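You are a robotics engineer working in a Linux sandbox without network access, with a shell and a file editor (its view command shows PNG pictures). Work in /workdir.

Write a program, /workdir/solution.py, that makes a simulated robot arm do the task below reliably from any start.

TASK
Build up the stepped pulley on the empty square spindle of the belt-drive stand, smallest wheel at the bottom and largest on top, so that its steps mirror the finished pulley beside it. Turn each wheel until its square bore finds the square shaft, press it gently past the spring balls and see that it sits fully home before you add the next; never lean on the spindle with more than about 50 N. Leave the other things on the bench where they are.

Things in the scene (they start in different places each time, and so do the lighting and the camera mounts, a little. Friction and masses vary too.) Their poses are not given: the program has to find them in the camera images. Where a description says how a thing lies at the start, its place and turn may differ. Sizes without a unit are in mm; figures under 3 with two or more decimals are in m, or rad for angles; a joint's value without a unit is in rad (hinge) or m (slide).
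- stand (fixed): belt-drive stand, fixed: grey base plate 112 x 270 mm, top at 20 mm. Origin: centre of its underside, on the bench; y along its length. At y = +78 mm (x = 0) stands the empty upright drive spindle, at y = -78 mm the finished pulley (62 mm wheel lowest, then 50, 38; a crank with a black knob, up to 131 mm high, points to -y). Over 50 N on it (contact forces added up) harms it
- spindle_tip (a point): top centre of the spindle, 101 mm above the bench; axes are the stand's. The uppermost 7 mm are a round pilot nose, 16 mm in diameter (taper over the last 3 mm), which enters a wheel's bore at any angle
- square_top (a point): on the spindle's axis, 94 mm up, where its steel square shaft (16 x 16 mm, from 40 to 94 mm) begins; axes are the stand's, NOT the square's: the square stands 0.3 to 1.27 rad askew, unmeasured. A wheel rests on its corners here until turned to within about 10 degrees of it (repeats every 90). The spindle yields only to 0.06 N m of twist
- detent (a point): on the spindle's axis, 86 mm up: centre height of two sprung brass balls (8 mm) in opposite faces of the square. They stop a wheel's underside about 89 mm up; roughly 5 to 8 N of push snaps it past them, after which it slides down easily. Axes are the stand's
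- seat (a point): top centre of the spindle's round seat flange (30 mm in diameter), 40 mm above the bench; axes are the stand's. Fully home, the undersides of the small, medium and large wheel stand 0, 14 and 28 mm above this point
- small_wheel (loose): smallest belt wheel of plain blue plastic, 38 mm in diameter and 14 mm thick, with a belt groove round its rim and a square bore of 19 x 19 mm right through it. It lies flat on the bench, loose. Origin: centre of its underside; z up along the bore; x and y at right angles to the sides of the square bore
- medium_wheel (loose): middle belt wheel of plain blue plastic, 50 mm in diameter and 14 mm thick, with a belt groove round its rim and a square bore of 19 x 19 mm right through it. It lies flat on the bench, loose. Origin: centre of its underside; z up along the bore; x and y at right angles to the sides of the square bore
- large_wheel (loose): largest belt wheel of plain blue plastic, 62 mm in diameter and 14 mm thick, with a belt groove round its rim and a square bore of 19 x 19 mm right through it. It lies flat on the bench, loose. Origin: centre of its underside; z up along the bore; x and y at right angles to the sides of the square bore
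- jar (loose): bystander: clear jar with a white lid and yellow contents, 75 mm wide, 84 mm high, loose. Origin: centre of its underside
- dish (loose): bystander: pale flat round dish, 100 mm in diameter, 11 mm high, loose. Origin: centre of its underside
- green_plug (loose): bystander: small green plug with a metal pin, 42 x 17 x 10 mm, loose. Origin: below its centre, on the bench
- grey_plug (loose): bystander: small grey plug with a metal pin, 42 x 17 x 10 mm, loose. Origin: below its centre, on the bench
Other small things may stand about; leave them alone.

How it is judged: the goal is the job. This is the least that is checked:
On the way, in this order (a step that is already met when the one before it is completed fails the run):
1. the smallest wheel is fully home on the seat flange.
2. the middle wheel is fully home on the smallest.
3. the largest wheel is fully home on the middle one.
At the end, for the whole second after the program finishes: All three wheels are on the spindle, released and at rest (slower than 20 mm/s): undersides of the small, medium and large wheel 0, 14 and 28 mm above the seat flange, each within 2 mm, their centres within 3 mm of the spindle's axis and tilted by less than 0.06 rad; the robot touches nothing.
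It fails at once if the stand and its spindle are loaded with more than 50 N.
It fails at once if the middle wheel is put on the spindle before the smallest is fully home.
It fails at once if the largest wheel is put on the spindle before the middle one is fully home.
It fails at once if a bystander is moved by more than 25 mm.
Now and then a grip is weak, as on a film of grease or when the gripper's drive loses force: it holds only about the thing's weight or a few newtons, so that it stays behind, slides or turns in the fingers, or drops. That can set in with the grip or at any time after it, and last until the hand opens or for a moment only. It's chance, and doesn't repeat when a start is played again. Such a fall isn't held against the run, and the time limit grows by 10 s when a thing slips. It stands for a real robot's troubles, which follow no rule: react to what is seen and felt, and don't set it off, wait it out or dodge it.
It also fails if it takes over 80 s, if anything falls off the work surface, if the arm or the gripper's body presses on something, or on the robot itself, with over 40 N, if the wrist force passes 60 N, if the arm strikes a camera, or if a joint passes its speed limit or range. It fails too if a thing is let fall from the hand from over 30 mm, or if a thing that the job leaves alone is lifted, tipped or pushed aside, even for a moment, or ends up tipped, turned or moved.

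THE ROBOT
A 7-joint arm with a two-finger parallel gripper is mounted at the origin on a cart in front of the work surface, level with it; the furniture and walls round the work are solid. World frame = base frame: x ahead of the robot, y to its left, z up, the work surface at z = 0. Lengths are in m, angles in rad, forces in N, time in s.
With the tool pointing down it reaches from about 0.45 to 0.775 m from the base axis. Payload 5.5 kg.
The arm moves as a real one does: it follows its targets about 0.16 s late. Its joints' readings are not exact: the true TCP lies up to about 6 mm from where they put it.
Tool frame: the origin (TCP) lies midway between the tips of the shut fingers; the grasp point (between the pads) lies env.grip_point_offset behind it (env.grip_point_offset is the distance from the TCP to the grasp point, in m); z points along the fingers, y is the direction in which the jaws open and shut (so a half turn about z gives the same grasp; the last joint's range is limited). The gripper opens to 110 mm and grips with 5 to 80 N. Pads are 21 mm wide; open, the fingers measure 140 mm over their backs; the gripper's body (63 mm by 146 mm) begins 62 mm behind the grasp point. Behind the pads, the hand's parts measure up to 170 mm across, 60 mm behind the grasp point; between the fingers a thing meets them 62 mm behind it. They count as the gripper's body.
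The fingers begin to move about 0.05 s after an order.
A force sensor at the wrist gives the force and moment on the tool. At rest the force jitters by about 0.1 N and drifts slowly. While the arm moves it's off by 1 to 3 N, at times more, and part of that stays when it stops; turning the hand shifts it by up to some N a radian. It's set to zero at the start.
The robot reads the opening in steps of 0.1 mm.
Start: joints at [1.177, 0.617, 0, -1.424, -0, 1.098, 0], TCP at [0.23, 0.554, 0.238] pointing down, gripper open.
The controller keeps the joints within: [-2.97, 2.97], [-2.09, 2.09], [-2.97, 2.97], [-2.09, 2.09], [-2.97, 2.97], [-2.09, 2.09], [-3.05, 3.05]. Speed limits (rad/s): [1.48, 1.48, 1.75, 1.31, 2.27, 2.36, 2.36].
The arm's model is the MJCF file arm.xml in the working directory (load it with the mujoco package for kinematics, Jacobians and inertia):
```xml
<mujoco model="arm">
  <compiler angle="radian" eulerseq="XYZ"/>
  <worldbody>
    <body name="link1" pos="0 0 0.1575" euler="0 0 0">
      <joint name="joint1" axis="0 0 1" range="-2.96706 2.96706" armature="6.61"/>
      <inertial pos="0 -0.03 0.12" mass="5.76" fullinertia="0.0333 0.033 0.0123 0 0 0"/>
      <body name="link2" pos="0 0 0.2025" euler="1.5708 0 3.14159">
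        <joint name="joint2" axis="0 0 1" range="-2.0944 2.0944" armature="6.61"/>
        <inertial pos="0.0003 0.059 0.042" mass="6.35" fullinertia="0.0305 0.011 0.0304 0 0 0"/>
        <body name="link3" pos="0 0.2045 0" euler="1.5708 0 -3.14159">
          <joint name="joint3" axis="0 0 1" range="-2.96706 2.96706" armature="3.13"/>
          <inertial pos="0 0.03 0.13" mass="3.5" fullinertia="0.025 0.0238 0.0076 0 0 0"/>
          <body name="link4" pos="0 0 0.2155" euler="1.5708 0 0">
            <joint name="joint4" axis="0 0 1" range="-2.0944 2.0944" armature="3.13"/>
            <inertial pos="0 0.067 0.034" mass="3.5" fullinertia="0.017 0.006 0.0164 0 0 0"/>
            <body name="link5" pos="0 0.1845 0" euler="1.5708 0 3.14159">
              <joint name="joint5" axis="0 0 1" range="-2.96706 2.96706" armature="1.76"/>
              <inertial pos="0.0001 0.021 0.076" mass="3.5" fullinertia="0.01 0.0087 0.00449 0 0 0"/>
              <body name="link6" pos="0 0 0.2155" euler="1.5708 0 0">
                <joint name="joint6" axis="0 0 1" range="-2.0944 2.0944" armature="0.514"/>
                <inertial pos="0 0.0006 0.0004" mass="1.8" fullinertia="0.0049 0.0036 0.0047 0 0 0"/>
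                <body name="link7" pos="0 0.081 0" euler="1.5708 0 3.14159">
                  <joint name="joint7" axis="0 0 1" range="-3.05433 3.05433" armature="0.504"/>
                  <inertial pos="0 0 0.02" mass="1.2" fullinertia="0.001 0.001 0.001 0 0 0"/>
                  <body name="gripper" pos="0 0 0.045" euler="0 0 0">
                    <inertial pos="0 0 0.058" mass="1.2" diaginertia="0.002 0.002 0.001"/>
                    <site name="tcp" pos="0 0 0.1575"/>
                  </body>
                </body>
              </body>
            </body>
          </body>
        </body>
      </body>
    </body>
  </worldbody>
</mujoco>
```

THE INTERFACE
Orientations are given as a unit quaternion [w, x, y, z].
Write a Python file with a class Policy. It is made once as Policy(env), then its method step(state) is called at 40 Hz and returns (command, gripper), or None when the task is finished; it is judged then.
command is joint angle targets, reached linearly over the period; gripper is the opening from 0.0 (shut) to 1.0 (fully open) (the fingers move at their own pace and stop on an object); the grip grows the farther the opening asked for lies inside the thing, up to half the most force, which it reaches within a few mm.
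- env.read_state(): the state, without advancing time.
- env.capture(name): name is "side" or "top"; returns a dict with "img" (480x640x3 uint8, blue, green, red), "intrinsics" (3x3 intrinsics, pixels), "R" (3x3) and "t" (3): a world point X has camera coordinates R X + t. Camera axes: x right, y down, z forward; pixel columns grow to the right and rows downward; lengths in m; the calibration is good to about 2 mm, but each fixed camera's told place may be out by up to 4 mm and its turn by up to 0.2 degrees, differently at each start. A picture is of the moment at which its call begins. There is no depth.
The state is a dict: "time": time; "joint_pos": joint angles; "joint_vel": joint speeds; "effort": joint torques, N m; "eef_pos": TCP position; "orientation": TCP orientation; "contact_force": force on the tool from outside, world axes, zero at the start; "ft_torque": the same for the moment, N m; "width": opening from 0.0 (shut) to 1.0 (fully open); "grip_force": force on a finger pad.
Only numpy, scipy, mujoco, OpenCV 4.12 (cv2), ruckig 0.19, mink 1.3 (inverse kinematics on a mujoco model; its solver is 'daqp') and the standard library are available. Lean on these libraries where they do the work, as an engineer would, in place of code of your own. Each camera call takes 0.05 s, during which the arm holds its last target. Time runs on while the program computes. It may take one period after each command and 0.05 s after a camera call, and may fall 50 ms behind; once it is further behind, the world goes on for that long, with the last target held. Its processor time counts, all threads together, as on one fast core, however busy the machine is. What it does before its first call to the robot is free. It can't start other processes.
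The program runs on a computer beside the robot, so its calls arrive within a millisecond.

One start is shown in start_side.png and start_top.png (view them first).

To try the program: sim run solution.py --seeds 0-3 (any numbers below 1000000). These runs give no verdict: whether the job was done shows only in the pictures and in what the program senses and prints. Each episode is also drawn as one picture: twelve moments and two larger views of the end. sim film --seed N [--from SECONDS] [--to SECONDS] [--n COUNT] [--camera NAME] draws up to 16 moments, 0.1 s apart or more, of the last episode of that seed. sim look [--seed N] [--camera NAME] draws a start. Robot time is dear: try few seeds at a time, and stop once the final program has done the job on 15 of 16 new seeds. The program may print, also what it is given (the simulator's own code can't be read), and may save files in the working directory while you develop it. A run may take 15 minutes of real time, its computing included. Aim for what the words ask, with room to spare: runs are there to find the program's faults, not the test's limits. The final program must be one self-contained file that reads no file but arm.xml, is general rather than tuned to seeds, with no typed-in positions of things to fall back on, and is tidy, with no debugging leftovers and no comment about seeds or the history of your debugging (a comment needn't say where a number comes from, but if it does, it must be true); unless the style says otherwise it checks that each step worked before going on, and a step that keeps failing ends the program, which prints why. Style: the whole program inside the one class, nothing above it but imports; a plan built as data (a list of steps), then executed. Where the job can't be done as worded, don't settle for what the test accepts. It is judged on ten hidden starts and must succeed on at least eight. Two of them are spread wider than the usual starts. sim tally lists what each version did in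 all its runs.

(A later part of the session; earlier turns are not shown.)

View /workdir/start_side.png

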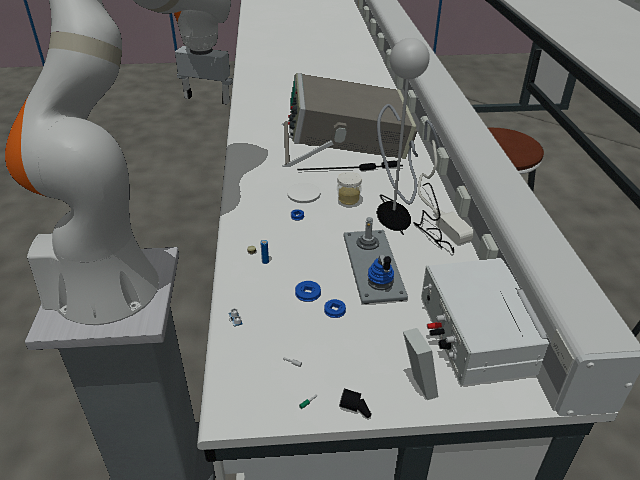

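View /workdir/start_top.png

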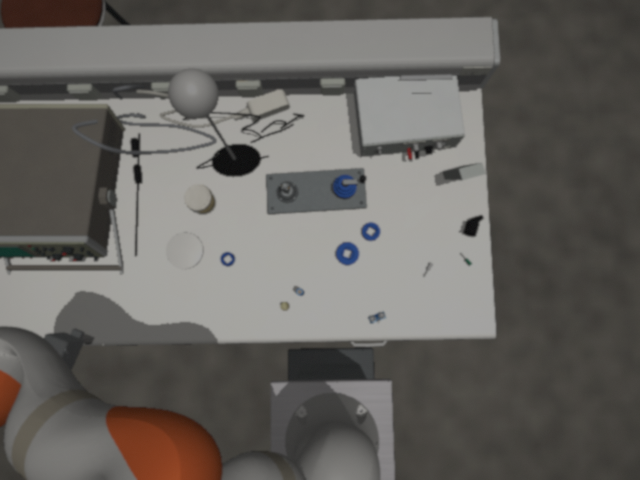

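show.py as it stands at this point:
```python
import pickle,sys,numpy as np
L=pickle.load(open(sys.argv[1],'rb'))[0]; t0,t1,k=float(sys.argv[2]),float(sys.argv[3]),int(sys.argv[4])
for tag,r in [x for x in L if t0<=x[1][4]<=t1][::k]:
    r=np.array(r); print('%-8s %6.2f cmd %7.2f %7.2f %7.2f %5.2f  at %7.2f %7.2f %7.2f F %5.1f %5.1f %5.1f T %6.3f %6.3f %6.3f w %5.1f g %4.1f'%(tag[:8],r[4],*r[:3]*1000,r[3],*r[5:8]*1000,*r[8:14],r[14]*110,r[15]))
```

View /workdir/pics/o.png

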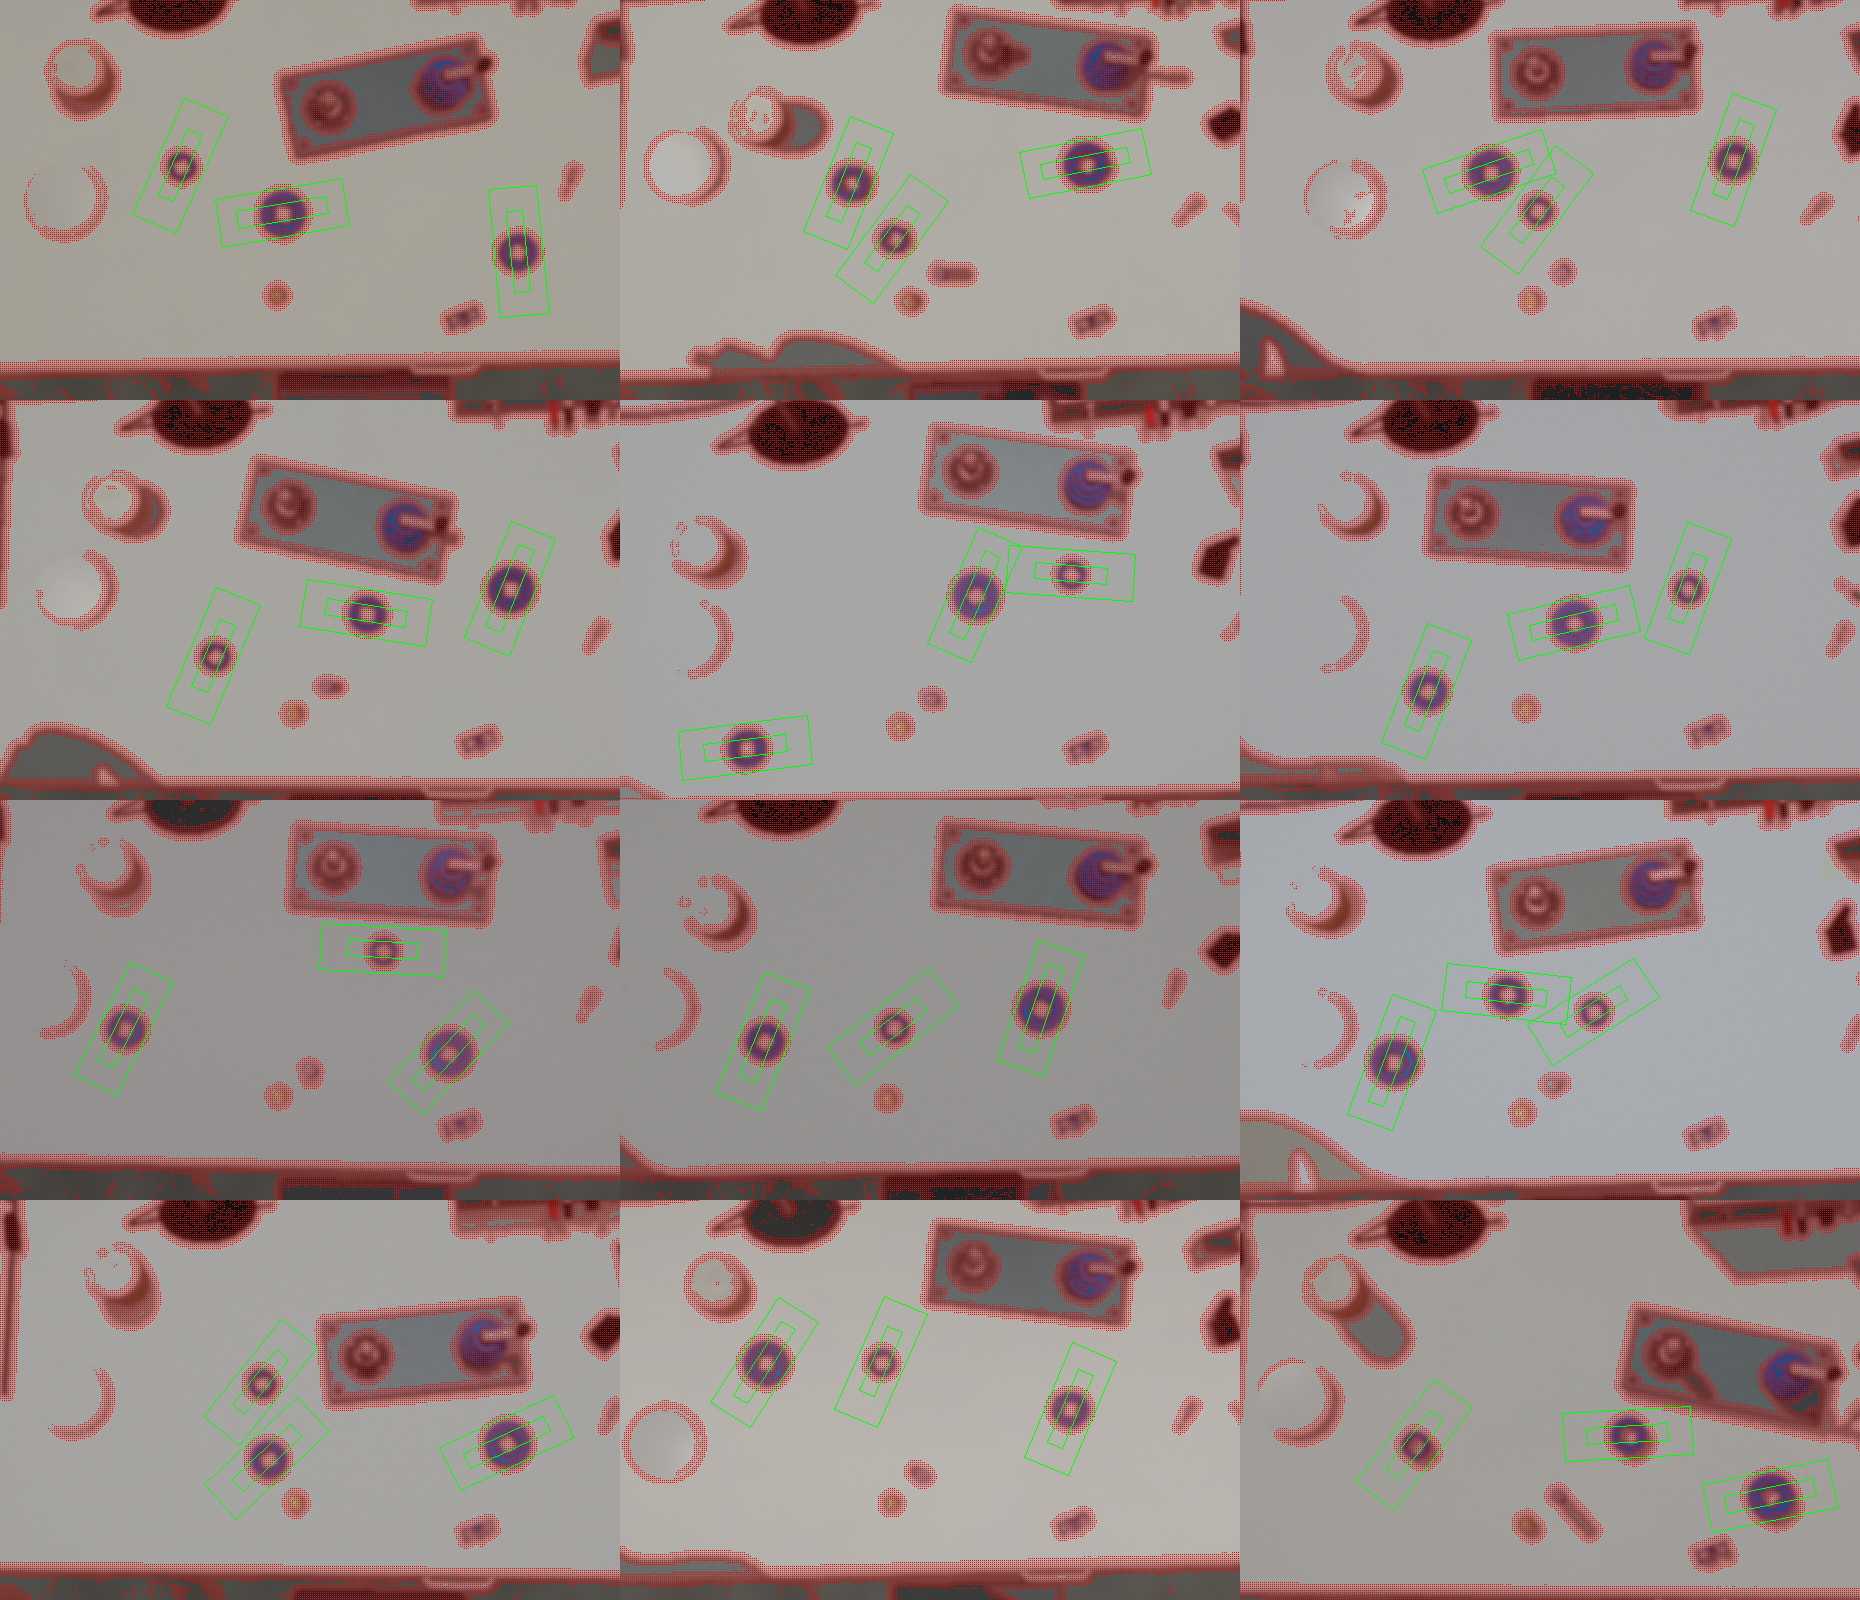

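```bash
cd /workdir; mkdir -p logs; cat > wrap.txt <<'E'

import pickle
Base = Policy
class Policy(Base):
    def __init__(s, env):
        s.log=[]; s.pics=[]; s.tag=''; s.name=None
        class E:
            def read_state(_): return env.read_state()
            def capture(_, n):
                c=env.capture(n); s.pics.append((s.state['time'],n,s.tag,c))
                if s.name is None: s.name='logs/%d.pkl'%(abs(c['t'][0])*1e8%1e5); print(s.name)
                return c
        super().__init__(E())
        for n in ('pick','line_up','thread','press','inspect','recover','centre_on_nose','turn_until_it_sinks','spiral','sight_held','touch_down'):
            setattr(s,n,s.wrap(n,getattr(s,n)))
    def wrap(s,n,f):
        def g(*a,**k):
            old=s.tag; s.tag=n; t=s.state['time']; y=s.pose[3]; i=len(s.log); ax=s.axis
            r=yield from f(*a,**k)
            m=lambda v: None if v is None else np.round(np.array(v)*1000,1)
            x=''
            if n=='line_up': x=f'e {m(s.in_hand)} gap {m(s.hand_gap)}'
            if n=='centre_on_nose': x=f'daxis {m(s.axis-ax)} e {m(s.in_hand)}'
            if n=='turn_until_it_sinks': x=f'turned {s.pose[3]-y:.2f}'
            if n=='sight_held' : x=f'{m(r)} share {s.share}'
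            if n=='touch_down': x=f'{m(r)}'
            if n=='pick': x='w %.1f'%(s.state['width']*110)
            if n in('press','thread') and len(s.log)>i: x=f'h {m(s.height())} peak lift %.1f side %.1f'%(max(l[1][10] for l in s.log[i:]),max(np.hypot(*l[1][8:10]) for l in s.log[i:]))
            if n=='inspect': x=f'seen {m(s.seenh)}'
            s.line=getattr(s,'line','')+f' | {n[:7]} {s.state["time"]-t:.1f}s {x}'
            if n in('line_up','inspect','recover'): print('%5.1f'%s.state['time'],s.line); s.line=''
            s.tag=old
            return r
        return g
    share=None
    def fit_wheel(s,*a):
        r=super().fit_wheel(*a); s.share=round(r[1],2); return r
    def height_on_spindle(s,w):
        s.seenh=super().height_on_spindle(w); return s.seenh
    def step(s,st):
        r=super().step(st)
        f=s.forces()
        s.log.append((s.tag,[*s.pose,st['time'],*st['eef_pos'],*f[0],f[1],*st['ft_torque'],st['width'],st['grip_force']]))
        if r is None or (st['time']>76 and len(s.log)%40==0) or (f[1]>30): pickle.dump((s.log,s.pics,s.spindle,s.blue_level),open(s.name,'wb'))
        return r
E
cat > go.sh <<'E'
cat solution.py wrap.txt $2 > dbg.py; sim run dbg.py --seeds $1
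E
sh go.sh 0-1
```

```text
seed 0: ran (56.08 s, 0.15 s of it while the program computed)
  peaks (forces smoothed over 0.04 s; joint_speed as a share of its limit): {'wrist_N': 20.26, 'joint_speed': 0.75}
  printed:
    logs/76018.pkl
     10.2  | touch_d 2.2s -1.2 | pick 5.0s w 36.8 | sight_h 0.2s [-2.3  1.5] share 1.0 | sight_h 0.3s [-0.5 12.6] share 1.0 | line_up 5.2s e [0.  5.6] gap [-1.4  7.1]
     17.8  | thread 2.9s h 91.0 peak lift 4.5 side 2.8 | press 3.8s h 39.2 peak lift 15.2 side 4.1 | inspect 0.9s seen 40.5
     24.6  | touch_d 1.2s -1.0 | pick 3.9s w 48.8 | sight_h 0.2s [-2.2  4.6] share 0.97 | line_up 2.9s e [ 0.  -2.6] gap [-1.4  7.1]
    34.4 s, medium wheel, press: it came to rest +2.3 mm from home.
     37.1  | centre_ 2.4s daxis [-0.2 -2.3] e [ 0.  -2.6] | turn_un 2.5s turned 0.97 | thread 6.8s h 94.0 peak lift 7.1 side 4.8 | press 3.0s h 56.3 peak lift 14.8 side 4.5 | recover 2.8s 
     38.5  | thread 0.0s  | press 0.5s h 54.1 peak lift 11.2 side 18.5 | inspect 0.9s seen 53.5
     44.8  | touch_d 1.3s -1.2 | pick 3.7s w 60.9 | sight_h 0.2s [-0.5  9.8] share 1.0 | line_up 2.5s e [0.  2.8] gap [-1.4  7.1]
     54.7  | turn_un 3.0s turned 1.45 | thread 6.6s h 91.1 peak lift 6.4 side 3.2 | press 2.5s h 67.4 peak lift 15.5 side 4.8 | inspect 0.9s seen 68.0
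    All three wheels are home after 54.7 s.
seed 1: ran (49.71 s, 0.13 s of it while the program computed)
  peaks (forces smoothed over 0.04 s; joint_speed as a share of its limit): {'wrist_N': 15.97, 'joint_speed': 0.75}
  printed:
    logs/6734.pkl
     10.0  | touch_d 2.2s -1.4 | pick 5.0s w 36.8 | sight_h 0.2s [ 2.6 -3.5] share 1.0 | sight_h 0.3s [3.9 6.9] share 0.97 | line_up 5.0s e [0.  5.2] gap [3.2 1.7]
     20.1  | centre_ 2.3s daxis [-0.1  2.1] e [0.  5.2] | turn_un 0.7s turned 0.00 | thread 5.4s h 90.9 peak lift 6.1 side 4.5 | press 3.7s h 39.6 peak lift 16.7 side 4.4 | inspect 1.0s seen 41.0
     26.3  | touch_d 1.1s -1.0 | pick 3.6s w 49.3 | sight_h 0.3s [4.1 4.5] share 1.0 | line_up 2.6s e [0.  2.9] gap [3.2 1.7]
    32.3 s, medium wheel, press: no seat was felt, so it has slid in the fingers.
     35.1  | thread 2.6s h 91.0 peak lift 0.5 side 0.1 | press 3.3s h 49.9 peak lift 9.9 side 1.6 | recover 2.8s 
     36.4  | thread 0.0s  | press 0.4s h 53.9 peak lift 17.1 side 5.0 | inspect 0.9s seen 53.5
     42.4  | touch_d 1.2s -1.0 | pick 3.6s w 60.7 | sight_h 0.2s [4.  2.3] share 1.0 | line_up 2.5s e [0.  0.7] gap [3.2 1.7]
     48.4  | thread 2.6s h 90.9 peak lift 0.2 side 0.4 | press 2.4s h 67.7 peak lift 16.7 side 4.0 | inspect 0.9s seen 68.0
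    All three wheels are home after 48.4 s.
seed 0 drawn, picture: /workdir/pics/film_16_0.png
seed 1 drawn, picture: /workdir/pics/film_16_1.png
2 run
```

```bash
cd /workdir; python show.py logs/76018.pkl 24.5 38 4 | cut -c1-95,118-; echo; python show.py logs/6734.pkl 28.5 32.5 4| cut -c1-95,118-
```

View /workdir/pics/film_16_0.png

```text
line_up   24.50 cmd  621.56  120.76  110.80 -0.17  at  621.66  121.03  110.09 F   0.0  -0.1   0144 w  48.7 g 40.0
thread    24.60 cmd  622.01  123.34  106.31 -0.17  at  621.83  122.08  107.23 F   0.0   0.0   0145 w  48.7 g 40.0
thread    24.70 cmd  622.01  123.34  104.54 -0.17  at  621.84  122.90  105.49 F  -0.1   0.0  -0150 w  48.7 g 40.0
thread    24.80 cmd  622.01  123.34  104.08 -0.17  at  621.97  123.21  105.03 F  -0.1   0.0   0143 w  48.7 g 40.0
thread    24.90 cmd  622.01  123.34  103.53 -0.17  at  621.99  123.30  104.49 F   0.0  -0.1  -0156 w  48.7 g 40.0
thread    25.00 cmd  622.01  123.34  102.99 -0.17  at  622.00  123.33  103.95 F  -0.0  -0.0  -0148 w  48.7 g 40.0
thread    25.10 cmd  622.01  123.34  102.45 -0.17  at  622.00  123.34  103.40 F   0.0  -0.1  -0153 w  48.7 g 40.0
thread    25.20 cmd  622.01  123.34  101.90 -0.17  at  622.00  123.34  102.86 F  -0.0  -0.0   0153 w  48.7 g 40.0
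thread    25.30 cmd  622.01  123.34  101.36 -0.17  at  622.00  123.34  102.31 F  -0.0  -0.0   0147 w  48.7 g 40.0
thread    25.40 cmd  622.01  123.34  100.84 -0.17  at  622.00  123.34  101.77 F  -0.0  -0.1   0151 w  48.7 g 40.0
thread    25.50 cmd  622.01  123.33  100.51 -0.17  at  622.02  123.30  101.26 F  -0.1  -1.0   1152 w  48.7 g 40.0
thread    25.60 cmd  622.00  123.23   99.89 -0.17  at  622.04  123.21  100.84 F   0.1  -2.2   0145 w  48.7 g 40.0
thread    25.70 cmd  622.00  123.04   99.55 -0.17  at  622.02  123.06  100.38 F  -0.1  -2.6   0152 w  48.7 g 40.0
thread    25.80 cmd  621.99  122.85   99.04 -0.17  at  622.01  122.94   99.89 F  -0.1  -2.5   0145 w  48.7 g 40.0
thread    25.90 cmd  621.99  122.70   98.54 -0.17  at  622.00  122.81   99.42 F  -0.1  -1.8   0142 w  48.7 g 40.0
thread    26.00 cmd  621.98  122.63   98.03 -0.17  at  621.99  122.71   98.93 F  -0.1  -1.0   0150 w  48.7 g 40.0
thread    26.10 cmd  621.98  122.62   97.55 -0.17  at  621.98  122.65   98.42 F  -0.0  -0.5   0146 w  48.7 g 40.0
thread    26.20 cmd  621.98  122.62   96.96 -0.17  at  621.97  122.61   97.91 F  -0.1  -0.4   0148 w  48.7 g 40.0
thread    26.30 cmd  621.98  122.62   96.43 -0.17  at  621.98  122.60   97.38 F  -0.1  -0.3  -0144 w  48.7 g 40.0
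thread    26.40 cmd  621.96  122.63   96.96 -0.17  at  622.03  122.66   96.98 F  -1.3   0.3   6143 w  48.7 g 40.0
thread    26.50 cmd  621.87  122.63   96.87 -0.17  at  622.03  122.68   96.98 F  -1.4  -0.0   5141 w  48.7 g 40.0
centre_o  26.60 cmd  621.87  122.63   98.21 -0.17  at  621.96  122.66   97.15 F  -0.4  -0.3   1157 w  48.7 g 40.0
centre_o  26.70 cmd  622.27  122.63   98.21 -0.17  at  621.88  122.61   97.73 F  -0.0  -0.2  -0141 w  48.7 g 40.0
centre_o  26.80 cmd  623.07  122.63   98.21 -0.17  at  622.03  122.60   98.04 F  -0.1  -0.4  -0142 w  48.7 g 40.0
centre_o  26.90 cmd  623.87  122.63   98.21 -0.17  at  622.55  122.60   98.14 F  -0.1  -0.5  -0146 w  48.7 g 40.0
centre_o  27.00 cmd  624.67  122.63   98.21 -0.17  at  623.27  122.59   98.17 F  -0.2  -0.5   0147 w  48.7 g 40.0
centre_o  27.10 cmd  623.22  122.59   98.21 -0.17  at  623.78  122.60   98.13 F  -4.6  -0.3   1156 w  48.7 g 40.0
centre_o  27.20 cmd  622.42  122.59   98.21 -0.17  at  623.58  122.62   98.13 F  -0.6  -0.2  -0144 w  48.7 g 40.0
centre_o  27.30 cmd  621.62  122.59   98.21 -0.17  at  623.01  122.61   98.19 F   0.0  -0.0  -0154 w  48.7 g 40.0
centre_o  27.40 cmd  620.82  122.59   98.21 -0.17  at  622.23  122.59   98.19 F   0.0   0.0  -0145 w  48.7 g 40.0
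centre_o  27.50 cmd  620.02  122.59   98.21 -0.17  at  621.43  122.59   98.19 F  -0.1  -0.0   0143 w  48.7 g 40.0
centre_o  27.60 cmd  619.22  122.59   98.21 -0.17  at  620.63  122.59   98.19 F   0.0  -0.0   0135 w  48.7 g 40.0
centre_o  27.70 cmd  621.94  122.59   98.21 -0.17  at  620.09  122.59   98.25 F   4.3  -0.1  -1133 w  48.7 g 40.0
centre_o  27.80 cmd  621.94  122.59   98.21 -0.17  at  620.70  122.55   98.23 F  -0.1  -0.0  -0156 w  48.7 g 40.0
centre_o  27.90 cmd  621.94  122.99   98.21 -0.17  at  621.49  122.58   98.20 F  -0.0  -0.1  -0144 w  48.7 g 40.0
centre_o  28.00 cmd  621.94  123.79   98.21 -0.17  at  621.76  122.77   98.18 F  -0.3  -0.9  -0146 w  48.7 g 40.0
centre_o  28.10 cmd  621.79  122.22   98.21 -0.17  at  621.81  122.94   98.15 F  -0.5  -2.9  -0143 w  48.7 g 40.0
centre_o  28.20 cmd  621.79  121.42   98.21 -0.17  at  621.82  122.60   98.18 F  -0.1  -0.2  -0143 w  48.7 g 40.0
centre_o  28.30 cmd  621.79  120.62   98.21 -0.17  at  621.80  122.01   98.19 F  -0.0  -0.0   0138 w  48.7 g 40.0
centre_o  28.40 cmd  621.79  119.82   98.21 -0.17  at  621.79  121.24   98.19 F  -0.0  -0.1   0144 w  48.7 g 40.0
centre_o  28.50 cmd  621.79  119.02   98.21 -0.17  at  621.78  120.44   98.19 F   0.0  -0.0  -0141 w  48.7 g 40.0
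centre_o  28.60 cmd  621.79  118.22   98.21 -0.17  at  621.79  119.64   98.19 F   0.0   0.0  -0156 w  48.7 g 40.0
centre_o  28.70 cmd  621.78  121.05   98.21 -0.17  at  621.77  119.12   98.19 F   0.1   4.8  -1146 w  48.7 g 40.0
centre_o  28.80 cmd  621.78  121.05   98.21 -0.17  at  621.76  119.80   98.19 F   0.0  -0.0   0145 w  48.7 g 40.0
turn_unt  28.90 cmd  621.78  121.05   97.23 -0.17  at  621.77  120.61   98.19 F  -0.0   0.1  -0147 w  48.7 g 40.0
turn_unt  29.00 cmd  621.78  121.05   96.88 -0.17  at  621.79  120.92   97.81 F   0.0  -0.0   0148 w  48.7 g 40.0
turn_unt  29.10 cmd  621.78  121.05   96.34 -0.17  at  621.77  121.01   97.27 F  -0.0  -0.1   0151 w  48.7 g 40.0
turn_unt  29.20 cmd  621.74  121.05   97.00 -0.17  at  621.83  121.06   96.91 F  -1.5  -0.3   7148 w  48.7 g 40.0
turn_unt  29.30 cmd  621.66  121.03   96.73 -0.17  at  621.82  121.06   96.96 F  -1.2  -0.3   5146 w  48.7 g 40.0
turn_unt  29.40 cmd  621.48  121.04   96.78 -0.11  at  621.80  121.05   96.97 F  -0.6  -0.3   5118 w  48.7 g 40.0
turn_unt  29.50 cmd  621.32  121.06   96.74 -0.05  at  621.76  121.06   96.97 F   0.3  -0.1   5132 w  48.7 g 40.0
turn_unt  29.60 cmd  621.16  121.06   96.70  0.01  at  621.63  121.07   96.95 F   0.3  -0.1   4135 w  48.7 g 40.0
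turn_unt  29.70 cmd  621.00  121.05   96.72  0.07  at  621.49  121.08   96.94 F   0.4  -0.1   5130 w  48.7 g 40.0
turn_unt  29.80 cmd  620.85  121.04   96.79  0.13  at  621.34  121.08   96.96 F   0.4  -0.2   5140 w  48.7 g 40.0
turn_unt  29.90 cmd  620.69  121.01   96.60  0.19  at  621.16  121.06   96.99 F   0.4  -0.2   3132 w  48.7 g 40.0
turn_unt  30.00 cmd  620.54  120.98   96.75  0.25  at  621.03  121.05   96.94 F   0.5  -0.3   5146 w  48.7 g 40.0
turn_unt  30.10 cmd  620.43  120.93   96.79  0.31  at  620.91  121.02   96.97 F   1.7  -0.2   5119 w  48.7 g 40.0
turn_unt  30.20 cmd  620.52  120.88   96.57  0.37  at  620.91  120.98   97.01 F   3.6   0.0   3117 w  48.7 g 40.0
turn_unt  30.30 cmd  620.71  120.85   96.64  0.42  at  620.97  120.95   96.96 F   3.8   0.5   4124 w  48.7 g 40.0
turn_unt  30.40 cmd  620.86  120.82   96.64  0.48  at  621.05  120.93   96.92 F   3.3   0.5   4114 w  48.7 g 40.0
turn_unt  30.50 cmd  620.96  120.79   96.62  0.54  at  621.15  120.92   96.90 F   2.8   0.6   4122 w  48.7 g 40.0
turn_unt  30.60 cmd  621.03  120.75   96.57  0.60  at  621.25  120.90   96.89 F   2.7   0.7   4119 w  48.7 g 40.0
turn_unt  30.70 cmd  621.12  120.72   96.53  0.66  at  621.34  120.87   96.85 F   2.8   0.9   4119 w  48.7 g 40.0
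turn_unt  30.80 cmd  621.25  120.68   96.36  0.72  at  621.45  120.83   96.80 F   3.4   0.7   3103 w  48.7 g 40.0
turn_unt  30.90 cmd  621.40  120.66   96.27  0.78  at  621.54  120.82   96.70 F   3.0   1.2   3111 w  48.7 g 40.0
turn_unt  31.00 cmd  621.61  120.79   95.67  0.80  at  621.59  120.87   96.50 F   3.0   2.4   0125 w  48.7 g 40.0
turn_unt  31.10 cmd  621.83  121.01   95.32  0.80  at  621.72  120.97   96.12 F   2.4   2.7   1109 w  48.7 g 40.0
turn_unt  31.20 cmd  622.00  121.21   94.83  0.80  at  621.85  121.12   95.68 F   1.8   2.3   0098 w  48.7 g 40.0
turn_unt  31.30 cmd  622.10  121.34   94.32  0.80  at  621.99  121.22   95.23 F   1.1   1.3   0106 w  48.7 g 40.0
press     31.40 cmd  622.14  121.38   92.82  0.80  at  622.07  121.31   94.71 F   0.6   0.7   0119 w  48.7 g 40.0
press     31.50 cmd  622.14  121.38   91.91  0.80  at  622.12  121.36   93.81 F   0.3   0.3   0116 w  48.7 g 40.0
press     31.60 cmd  622.14  121.38   90.85  0.80  at  622.14  121.39   92.74 F   0.2   0.2   0116 w  48.7 g 40.0
press     31.70 cmd  622.18  121.44   90.31  0.80  at  622.28  121.48   91.81 F   1.0   1.6   4120 w  48.7 g 40.0
press     31.80 cmd  622.34  121.66   89.73  0.80  at  622.49  121.68   91.10 F   2.2   3.0   6126 w  48.7 g 40.0
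press     31.90 cmd  622.44  121.81   89.48  0.80  at  622.61  121.76   90.59 F   0.8   1.5   8130 w  48.7 g 40.0
press     32.00 cmd  622.45  121.89   88.59  0.80  at  622.55  121.86   89.97 F   0.2   1.5   5156 w  48.7 g 40.0
press     32.10 cmd  622.49  121.93   87.67  0.80  at  622.63  121.92   89.27 F   0.7   0.9   3125 w  48.7 g 40.0
press     32.20 cmd  622.53  121.98   86.64  0.80  at  622.58  121.98   88.40 F   0.9   0.9   1124 w  48.7 g 40.0
press     32.30 cmd  622.56  122.02   85.57  0.80  at  622.59  122.03   87.42 F   0.6   1.0   0123 w  48.7 g 40.0
press     32.40 cmd  622.59  122.06   84.56  0.80  at  622.61  122.06   86.40 F   0.5   0.8   0130 w  48.7 g 40.0
press     32.50 cmd  622.61  122.08   83.58  0.80  at  622.63  122.09   85.38 F   0.6   0.7   1138 w  48.7 g 40.0
press     32.60 cmd  622.62  122.10   82.59  0.80  at  622.66  122.12   84.37 F   0.5   0.6   1133 w  48.7 g 40.0
press     32.70 cmd  622.63  122.11   81.57  0.80  at  622.68  122.14   83.36 F   0.5   0.6   1142 w  48.7 g 40.0
press     32.80 cmd  622.64  122.11   78.54  0.80  at  622.68  122.15   82.34 F   0.2   0.5   0141 w  48.7 g 40.0
press     32.90 cmd  622.65  122.11   77.09  0.80  at  622.75  122.15   80.60 F   0.1   0.5   2112 w  48.7 g 40.0
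press     33.00 cmd  622.65  122.13   75.09  0.80  at  622.72  122.16   78.56 F  -0.1   1.1   2133 w  48.7 g 40.0
press     33.10 cmd  622.65  122.15   72.52  0.80  at  622.67  122.18   76.52 F  -0.2   0.9  -0127 w  48.7 g 40.0
press     33.20 cmd  622.60  122.21   70.40  0.80  at  622.55  122.21   74.27 F  -0.0   0.0  -3133 w  48.7 g 40.0
press     33.30 cmd  622.60  122.21   68.12  0.80  at  622.61  122.19   72.06 F   0.0  -0.0   0127 w  48.7 g 40.0
press     33.40 cmd  622.60  122.21   65.89  0.80  at  622.60  122.20   69.83 F   0.0  -0.0   0132 w  48.7 g 40.0
press     33.50 cmd  622.60  122.21   63.68  0.80  at  622.59  122.21   67.61 F  -0.0  -0.0   0129 w  48.7 g 40.0
press     33.60 cmd  622.60  122.21   61.39  0.80  at  622.59  122.21   65.39 F  -0.0  -0.1  -0122 w  48.7 g 40.0
press     33.70 cmd  622.60  122.21   59.22  0.80  at  622.59  122.21   63.14 F   0.0  -0.0   0125 w  48.7 g 40.0
press     33.80 cmd  622.60  122.21   57.04  0.80  at  622.59  122.21   60.93 F  -0.0  -0.1   0126 w  48.7 g 40.0
press     33.90 cmd  622.60  122.21   57.47  0.80  at  622.59  122.21   58.71 F  -0.1  -0.1   0130 w  48.7 g 40.0
press     34.00 cmd  622.60  122.21   56.33  0.80  at  622.55  122.20   57.57 F   0.0  -0.1   0124 w  48.7 g 40.0
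press     34.10 cmd  622.45  122.16   56.90  0.80  at  622.62  122.22   57.07 F  -3.5  -0.9  13128 w  48.7 g 40.0
press     34.20 cmd  622.13  122.07   56.76  0.80  at  622.64  122.22   57.10 F  -3.0  -0.8  11130 w  48.7 g 40.0
press     34.30 cmd  622.05  122.05   56.64  0.80  at  622.54  122.18   57.13 F  -0.6  -0.3   9131 w  48.7 g 40.0
recover   34.40 cmd  622.05  122.05   57.40  0.80  at  622.50  122.16   57.10 F   0.1  -0.1  10140 w  48.7 g 40.0
recover   34.50 cmd  622.05  122.05   57.40  0.80  at  622.13  122.07   57.06 F  -0.0  -0.1   0125 w  65.4 g  0.0
recover   34.60 cmd  622.05  122.05   57.40  0.80  at  622.07  122.06   57.27 F  -0.0  -0.1   0129 w  76.4 g  0.0
recover   34.70 cmd  622.05  122.05   57.40  0.80  at  622.06  122.05   57.37 F  -0.0  -0.0   0124 w  77.8 g  0.0
recover   34.80 cmd  622.05  122.05   57.40  0.80  at  622.05  122.05   58.29 F  -0.1  -0.1  -1124 w  77.9 g  0.0
recover   34.90 cmd  622.05  122.05   57.40  0.80  at  622.31  122.11   64.93 F  -0.1  -0.1  -2137 w  77.9 g  0.0
recover   35.00 cmd  622.05  122.05   57.40  0.80  at  623.14  122.27   82.07 F   0.0  -0.1  -2123 w  77.9 g  0.0
recover   35.10 cmd  622.05  122.05   57.40  0.80  at  623.79  122.40  106.96 F   0.1  -0.1   0130 w  77.9 g  0.0
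recover   35.20 cmd  622.05  122.05   57.40  0.80  at  623.59  122.35  130.96 F   0.0  -0.0   3133 w  77.9 g  0.0
recover   35.30 cmd  622.05  122.05  155.00  0.80  at  622.97  122.23  146.09 F  -0.1  -0.1   4125 w  77.9 g  0.0
recover   35.40 cmd  622.05  122.05  155.00  0.80  at  622.46  122.13  152.21 F   0.0  -0.1   1137 w  77.9 g  0.0
recover   35.50 cmd  622.05  122.05  155.00  0.80  at  622.20  122.08  154.15 F  -0.0  -0.1   0127 w  77.9 g  0.0
recover   35.65 cmd  622.05  122.05  155.00  0.80  at  622.08  122.06  154.86 F   0.0   0.0   0122 w  77.9 g  0.0
recover   35.75 cmd  622.05  122.05  155.00  0.80  at  622.05  121.89  154.96 F   0.0   0.0   0129 w  77.9 g  0.0
recover   35.85 cmd  622.05  122.05  155.00  0.80  at  621.74  120.50  154.94 F  -0.0  -0.1   0135 w  77.9 g  0.0
recover   35.95 cmd  622.05  122.05  155.00  0.80  at  621.75  119.20  153.15 F  -0.1  -0.1   2127 w  77.9 g  0.0
recover   36.05 cmd  622.05  122.05  155.00  0.80  at  622.45  118.87  143.76 F  -0.0  -0.1   3123 w  77.9 g  0.0
recover   36.15 cmd  622.05  122.05  155.00  0.80  at  623.33  118.90  123.72 F   0.0  -0.0   2128 w  77.9 g  0.0
recover   36.25 cmd  622.05  122.05  155.00  0.80  at  623.34  118.87   97.66 F  -0.0  -0.0  -1121 w  77.9 g  0.0
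recover   36.35 cmd  622.05  122.05  155.00  0.80  at  622.39  118.68   74.84 F  -0.1  -0.0  -2125 w  77.9 g  0.0
recover   36.45 cmd  621.33  118.47   54.80  0.80  at  621.56  118.52   61.90 F  -0.0  -0.1  -1132 w  77.9 g  0.0
recover   36.55 cmd  621.33  118.47   54.80  0.80  at  621.32  118.47   56.99 F  -0.0  -0.1  -0130 w  77.9 g  0.0
recover   36.65 cmd  621.33  118.47   54.80  0.80  at  621.31  118.47   55.47 F  -0.0  -0.1  -0123 w  77.9 g  0.0
recover   36.75 cmd  621.33  118.47   54.80  0.80  at  621.32  118.47   55.01 F   0.0  -0.0   0134 w  74.9 g  0.0
recover   36.85 cmd  621.33  118.47   54.80  0.80  at  622.25  119.07   55.09 F  27.3  26.5  -7075 w  49.1 g 30.9
recover   36.95 cmd  621.33  118.47   54.80  0.80  at  622.61  119.53   55.29 F  14.4  11.7  -2009 w  48.8 g 40.0
recover   37.05 cmd  621.33  118.47   54.80  0.80  at  622.61  119.53   55.28 F  14.3  11.7  -2012 w  48.8 g 40.0
press     37.15 cmd  621.56  118.66   54.11  0.80  at  622.61  119.53   55.28 F  14.2  11.7  -2010 w  48.8 g 40.0
press     37.25 cmd  622.01  119.06   54.24  0.80  at  622.67  119.62   55.12 F  10.9  10.6   4032 w  48.8 g 40.0
press     37.35 cmd  622.40  119.52   54.50  0.80  at  622.73  119.70   54.96 F   5.9   7.8   9073 w  48.8 g 40.0
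press     37.45 cmd  622.70  119.97   54.51  0.80  at  622.82  119.80   54.96 F   2.7   4.2   9105 w  48.8 g 40.0
press     37.55 cmd  622.77  120.10   54.58  0.80  at  622.90  119.90   54.94 F  -0.3   0.4  10126 w  48.8 g 40.0
inspect   37.65 cmd  622.77  120.10   55.23  0.80  at  622.94  119.96   54.95 F  -1.4  -1.5  10141 w  48.8 g 40.0
inspect   37.75 cmd  622.77  120.10   55.23  0.80  at  622.76  120.05   54.96 F   0.1  -0.1   0134 w  70.6 g  0.0
inspect   37.85 cmd  622.77  120.10   55.23  0.80  at  622.76  120.08   55.14 F   0.1  -0.1   0133 w  77.1 g  0.0
inspect   37.95 cmd  622.77  120.10   55.23  0.80  at  622.77  120.10   55.25 F   0.1  -0.0   0128 w  77.9 g  0.0

thread    28.51 cmd  593.16   38.73   93.19 -0.15  at  593.16   38.73   94.07 F   0.0  -0.0   0167 w  49.3 g 10.1
thread    28.61 cmd  593.16   38.73   92.65 -0.15  at  593.16   38.73   93.56 F   0.0  -0.0   0165 w  49.3 g 10.1
thread    28.71 cmd  593.16   38.73   92.09 -0.15  at  593.16   38.73   93.03 F  -0.0  -0.0   0167 w  49.3 g 10.1
thread    28.81 cmd  593.16   38.73   91.57 -0.15  at  593.15   38.73   92.50 F  -0.0  -0.1   0169 w  49.3 g 10.1
thread    28.91 cmd  593.16   38.73   91.05 -0.15  at  593.16   38.73   91.98 F   0.1  -0.0   0167 w  49.3 g 10.1
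press     29.01 cmd  593.16   38.73   89.56 -0.15  at  593.16   38.73   91.46 F   0.0  -0.0   0169 w  49.3 g 10.1
press     29.11 cmd  593.16   38.73   88.63 -0.15  at  593.17   38.73   90.54 F   0.0  -0.0  -0180 w  49.3 g 10.1
press     29.21 cmd  593.16   38.73   87.54 -0.15  at  593.16   38.73   89.46 F   0.1   0.0  -0170 w  49.3 g 10.1
press     29.31 cmd  593.16   38.73   86.65 -0.15  at  593.18   38.74   88.42 F  -0.0   0.0   1166 w  49.3 g 10.1
press     29.41 cmd  593.16   38.73   85.65 -0.15  at  593.19   38.73   87.43 F  -0.1   0.0   1177 w  49.3 g 10.1
press     29.51 cmd  593.16   38.73   84.66 -0.15  at  593.19   38.73   86.45 F  -0.0   0.0   1172 w  49.3 g 10.1
press     29.61 cmd  593.16   38.73   83.71 -0.15  at  593.19   38.74   85.47 F  -0.0   0.0   1178 w  49.3 g 10.1
press     29.71 cmd  593.16   38.73   82.73 -0.15  at  593.19   38.73   84.49 F  -0.0   0.0   1172 w  49.3 g 10.1
press     29.81 cmd  593.16   38.73   81.72 -0.15  at  593.19   38.73   83.51 F  -0.1  -0.0   1174 w  49.3 g 10.1
press     29.91 cmd  593.16   38.73   78.88 -0.15  at  593.19   38.73   82.52 F  -0.0  -0.0   1179 w  49.3 g 10.1
press     30.01 cmd  593.16   38.73   77.50 -0.15  at  593.23   38.73   81.09 F   0.0   0.0   1178 w  49.3 g 10.1
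press     30.11 cmd  593.16   38.73   76.70 -0.15  at  593.37   38.73   79.35 F   0.0  -0.1   5175 w  49.0 g 40.0
press     30.21 cmd  593.16   38.73   74.78 -0.15  at  593.30   38.75   78.11 F   0.3   0.1   2187 w  49.0 g 40.0
press     30.31 cmd  593.17   38.72   72.83 -0.15  at  593.27   38.73   76.36 F   0.0   0.4   2186 w  49.0 g 40.0
press     30.41 cmd  593.19   38.71   70.69 -0.15  at  593.24   38.76   74.38 F   0.2   0.3   1192 w  49.0 g 40.0
press     30.51 cmd  593.19   38.72   68.93 -0.15  at  593.25   38.75   72.37 F   0.1   0.6   2198 w  49.0 g 40.0
press     30.61 cmd  593.19   38.72   66.60 -0.15  at  593.27   38.74   70.33 F   0.1   0.6   1166 w  49.0 g 40.0
press     30.71 cmd  593.20   38.73   64.80 -0.15  at  593.27   38.77   68.37 F   0.4   0.2   1187 w  49.0 g 40.0
press     30.81 cmd  593.21   38.75   62.65 -0.15  at  593.27   38.78   66.44 F   0.7   0.4   0169 w  49.0 g 40.0
press     30.91 cmd  593.20   38.77   60.38 -0.15  at  593.18   38.82   64.34 F  -0.8   1.1  -0199 w  49.0 g 40.0
press     31.01 cmd  593.22   38.79   58.10 -0.15  at  593.19   38.83   62.09 F  -0.0  -0.0   0166 w  49.0 g 40.0
press     31.11 cmd  593.22   38.79   55.89 -0.15  at  593.21   38.79   59.88 F  -0.0  -0.0  -0165 w  49.0 g 40.0
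press     31.21 cmd  593.22   38.79   56.66 -0.15  at  593.16   38.79   57.92 F   0.0  -0.1  -0175 w  49.0 g 40.0
press     31.31 cmd  593.22   38.79   56.01 -0.15  at  593.20   38.80   57.26 F  -0.0  -0.0   0169 w  49.0 g 40.0
press     31.41 cmd  593.22   38.79   55.31 -0.15  at  593.21   38.80   56.55 F  -0.0  -0.0   0174 w  49.0 g 40.0
press     31.51 cmd  593.22   38.79   54.61 -0.15  at  593.21   38.79   55.85 F   0.1  -0.0   0177 w  49.0 g 40.0
press     31.61 cmd  593.22   38.79   53.88 -0.15  at  593.21   38.79   55.15 F   0.0  -0.1   0173 w  49.0 g 40.0
press     31.71 cmd  593.22   38.79   53.17 -0.15  at  593.21   38.79   54.43 F   0.0  -0.0   0180 w  49.0 g 40.0
press     31.81 cmd  593.22   38.79   52.44 -0.15  at  593.21   38.80   53.72 F   0.0  -0.0   0176 w  49.0 g 40.0
press     31.91 cmd  593.22   38.79   51.76 -0.15  at  593.21   38.80   53.01 F   0.0   0.0   0169 w  49.0 g 40.0
press     32.01 cmd  593.22   38.79   51.04 -0.15  at  593.21   38.80   52.30 F   0.0  -0.0   0165 w  49.0 g 40.0
press     32.11 cmd  593.22   38.79   50.33 -0.15  at  593.21   38.80   51.59 F   0.0  -0.1   0181 w  49.0 g 40.0
press     32.21 cmd  593.22   38.79   49.62 -0.15  at  593.21   38.79   50.87 F   0.0  -0.1   0174 w  49.0 g 40.0
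recover   32.31 cmd  593.22   38.79   50.81 -0.15  at  593.20   38.79   50.19 F   0.0  -0.0  -0176 w  49.0 g 40.0
recover   32.41 cmd  593.22   38.79   50.81 -0.15  at  593.19   38.79   50.42 F   0.0  -0.0   0170 w  70.6 g  0.0
```

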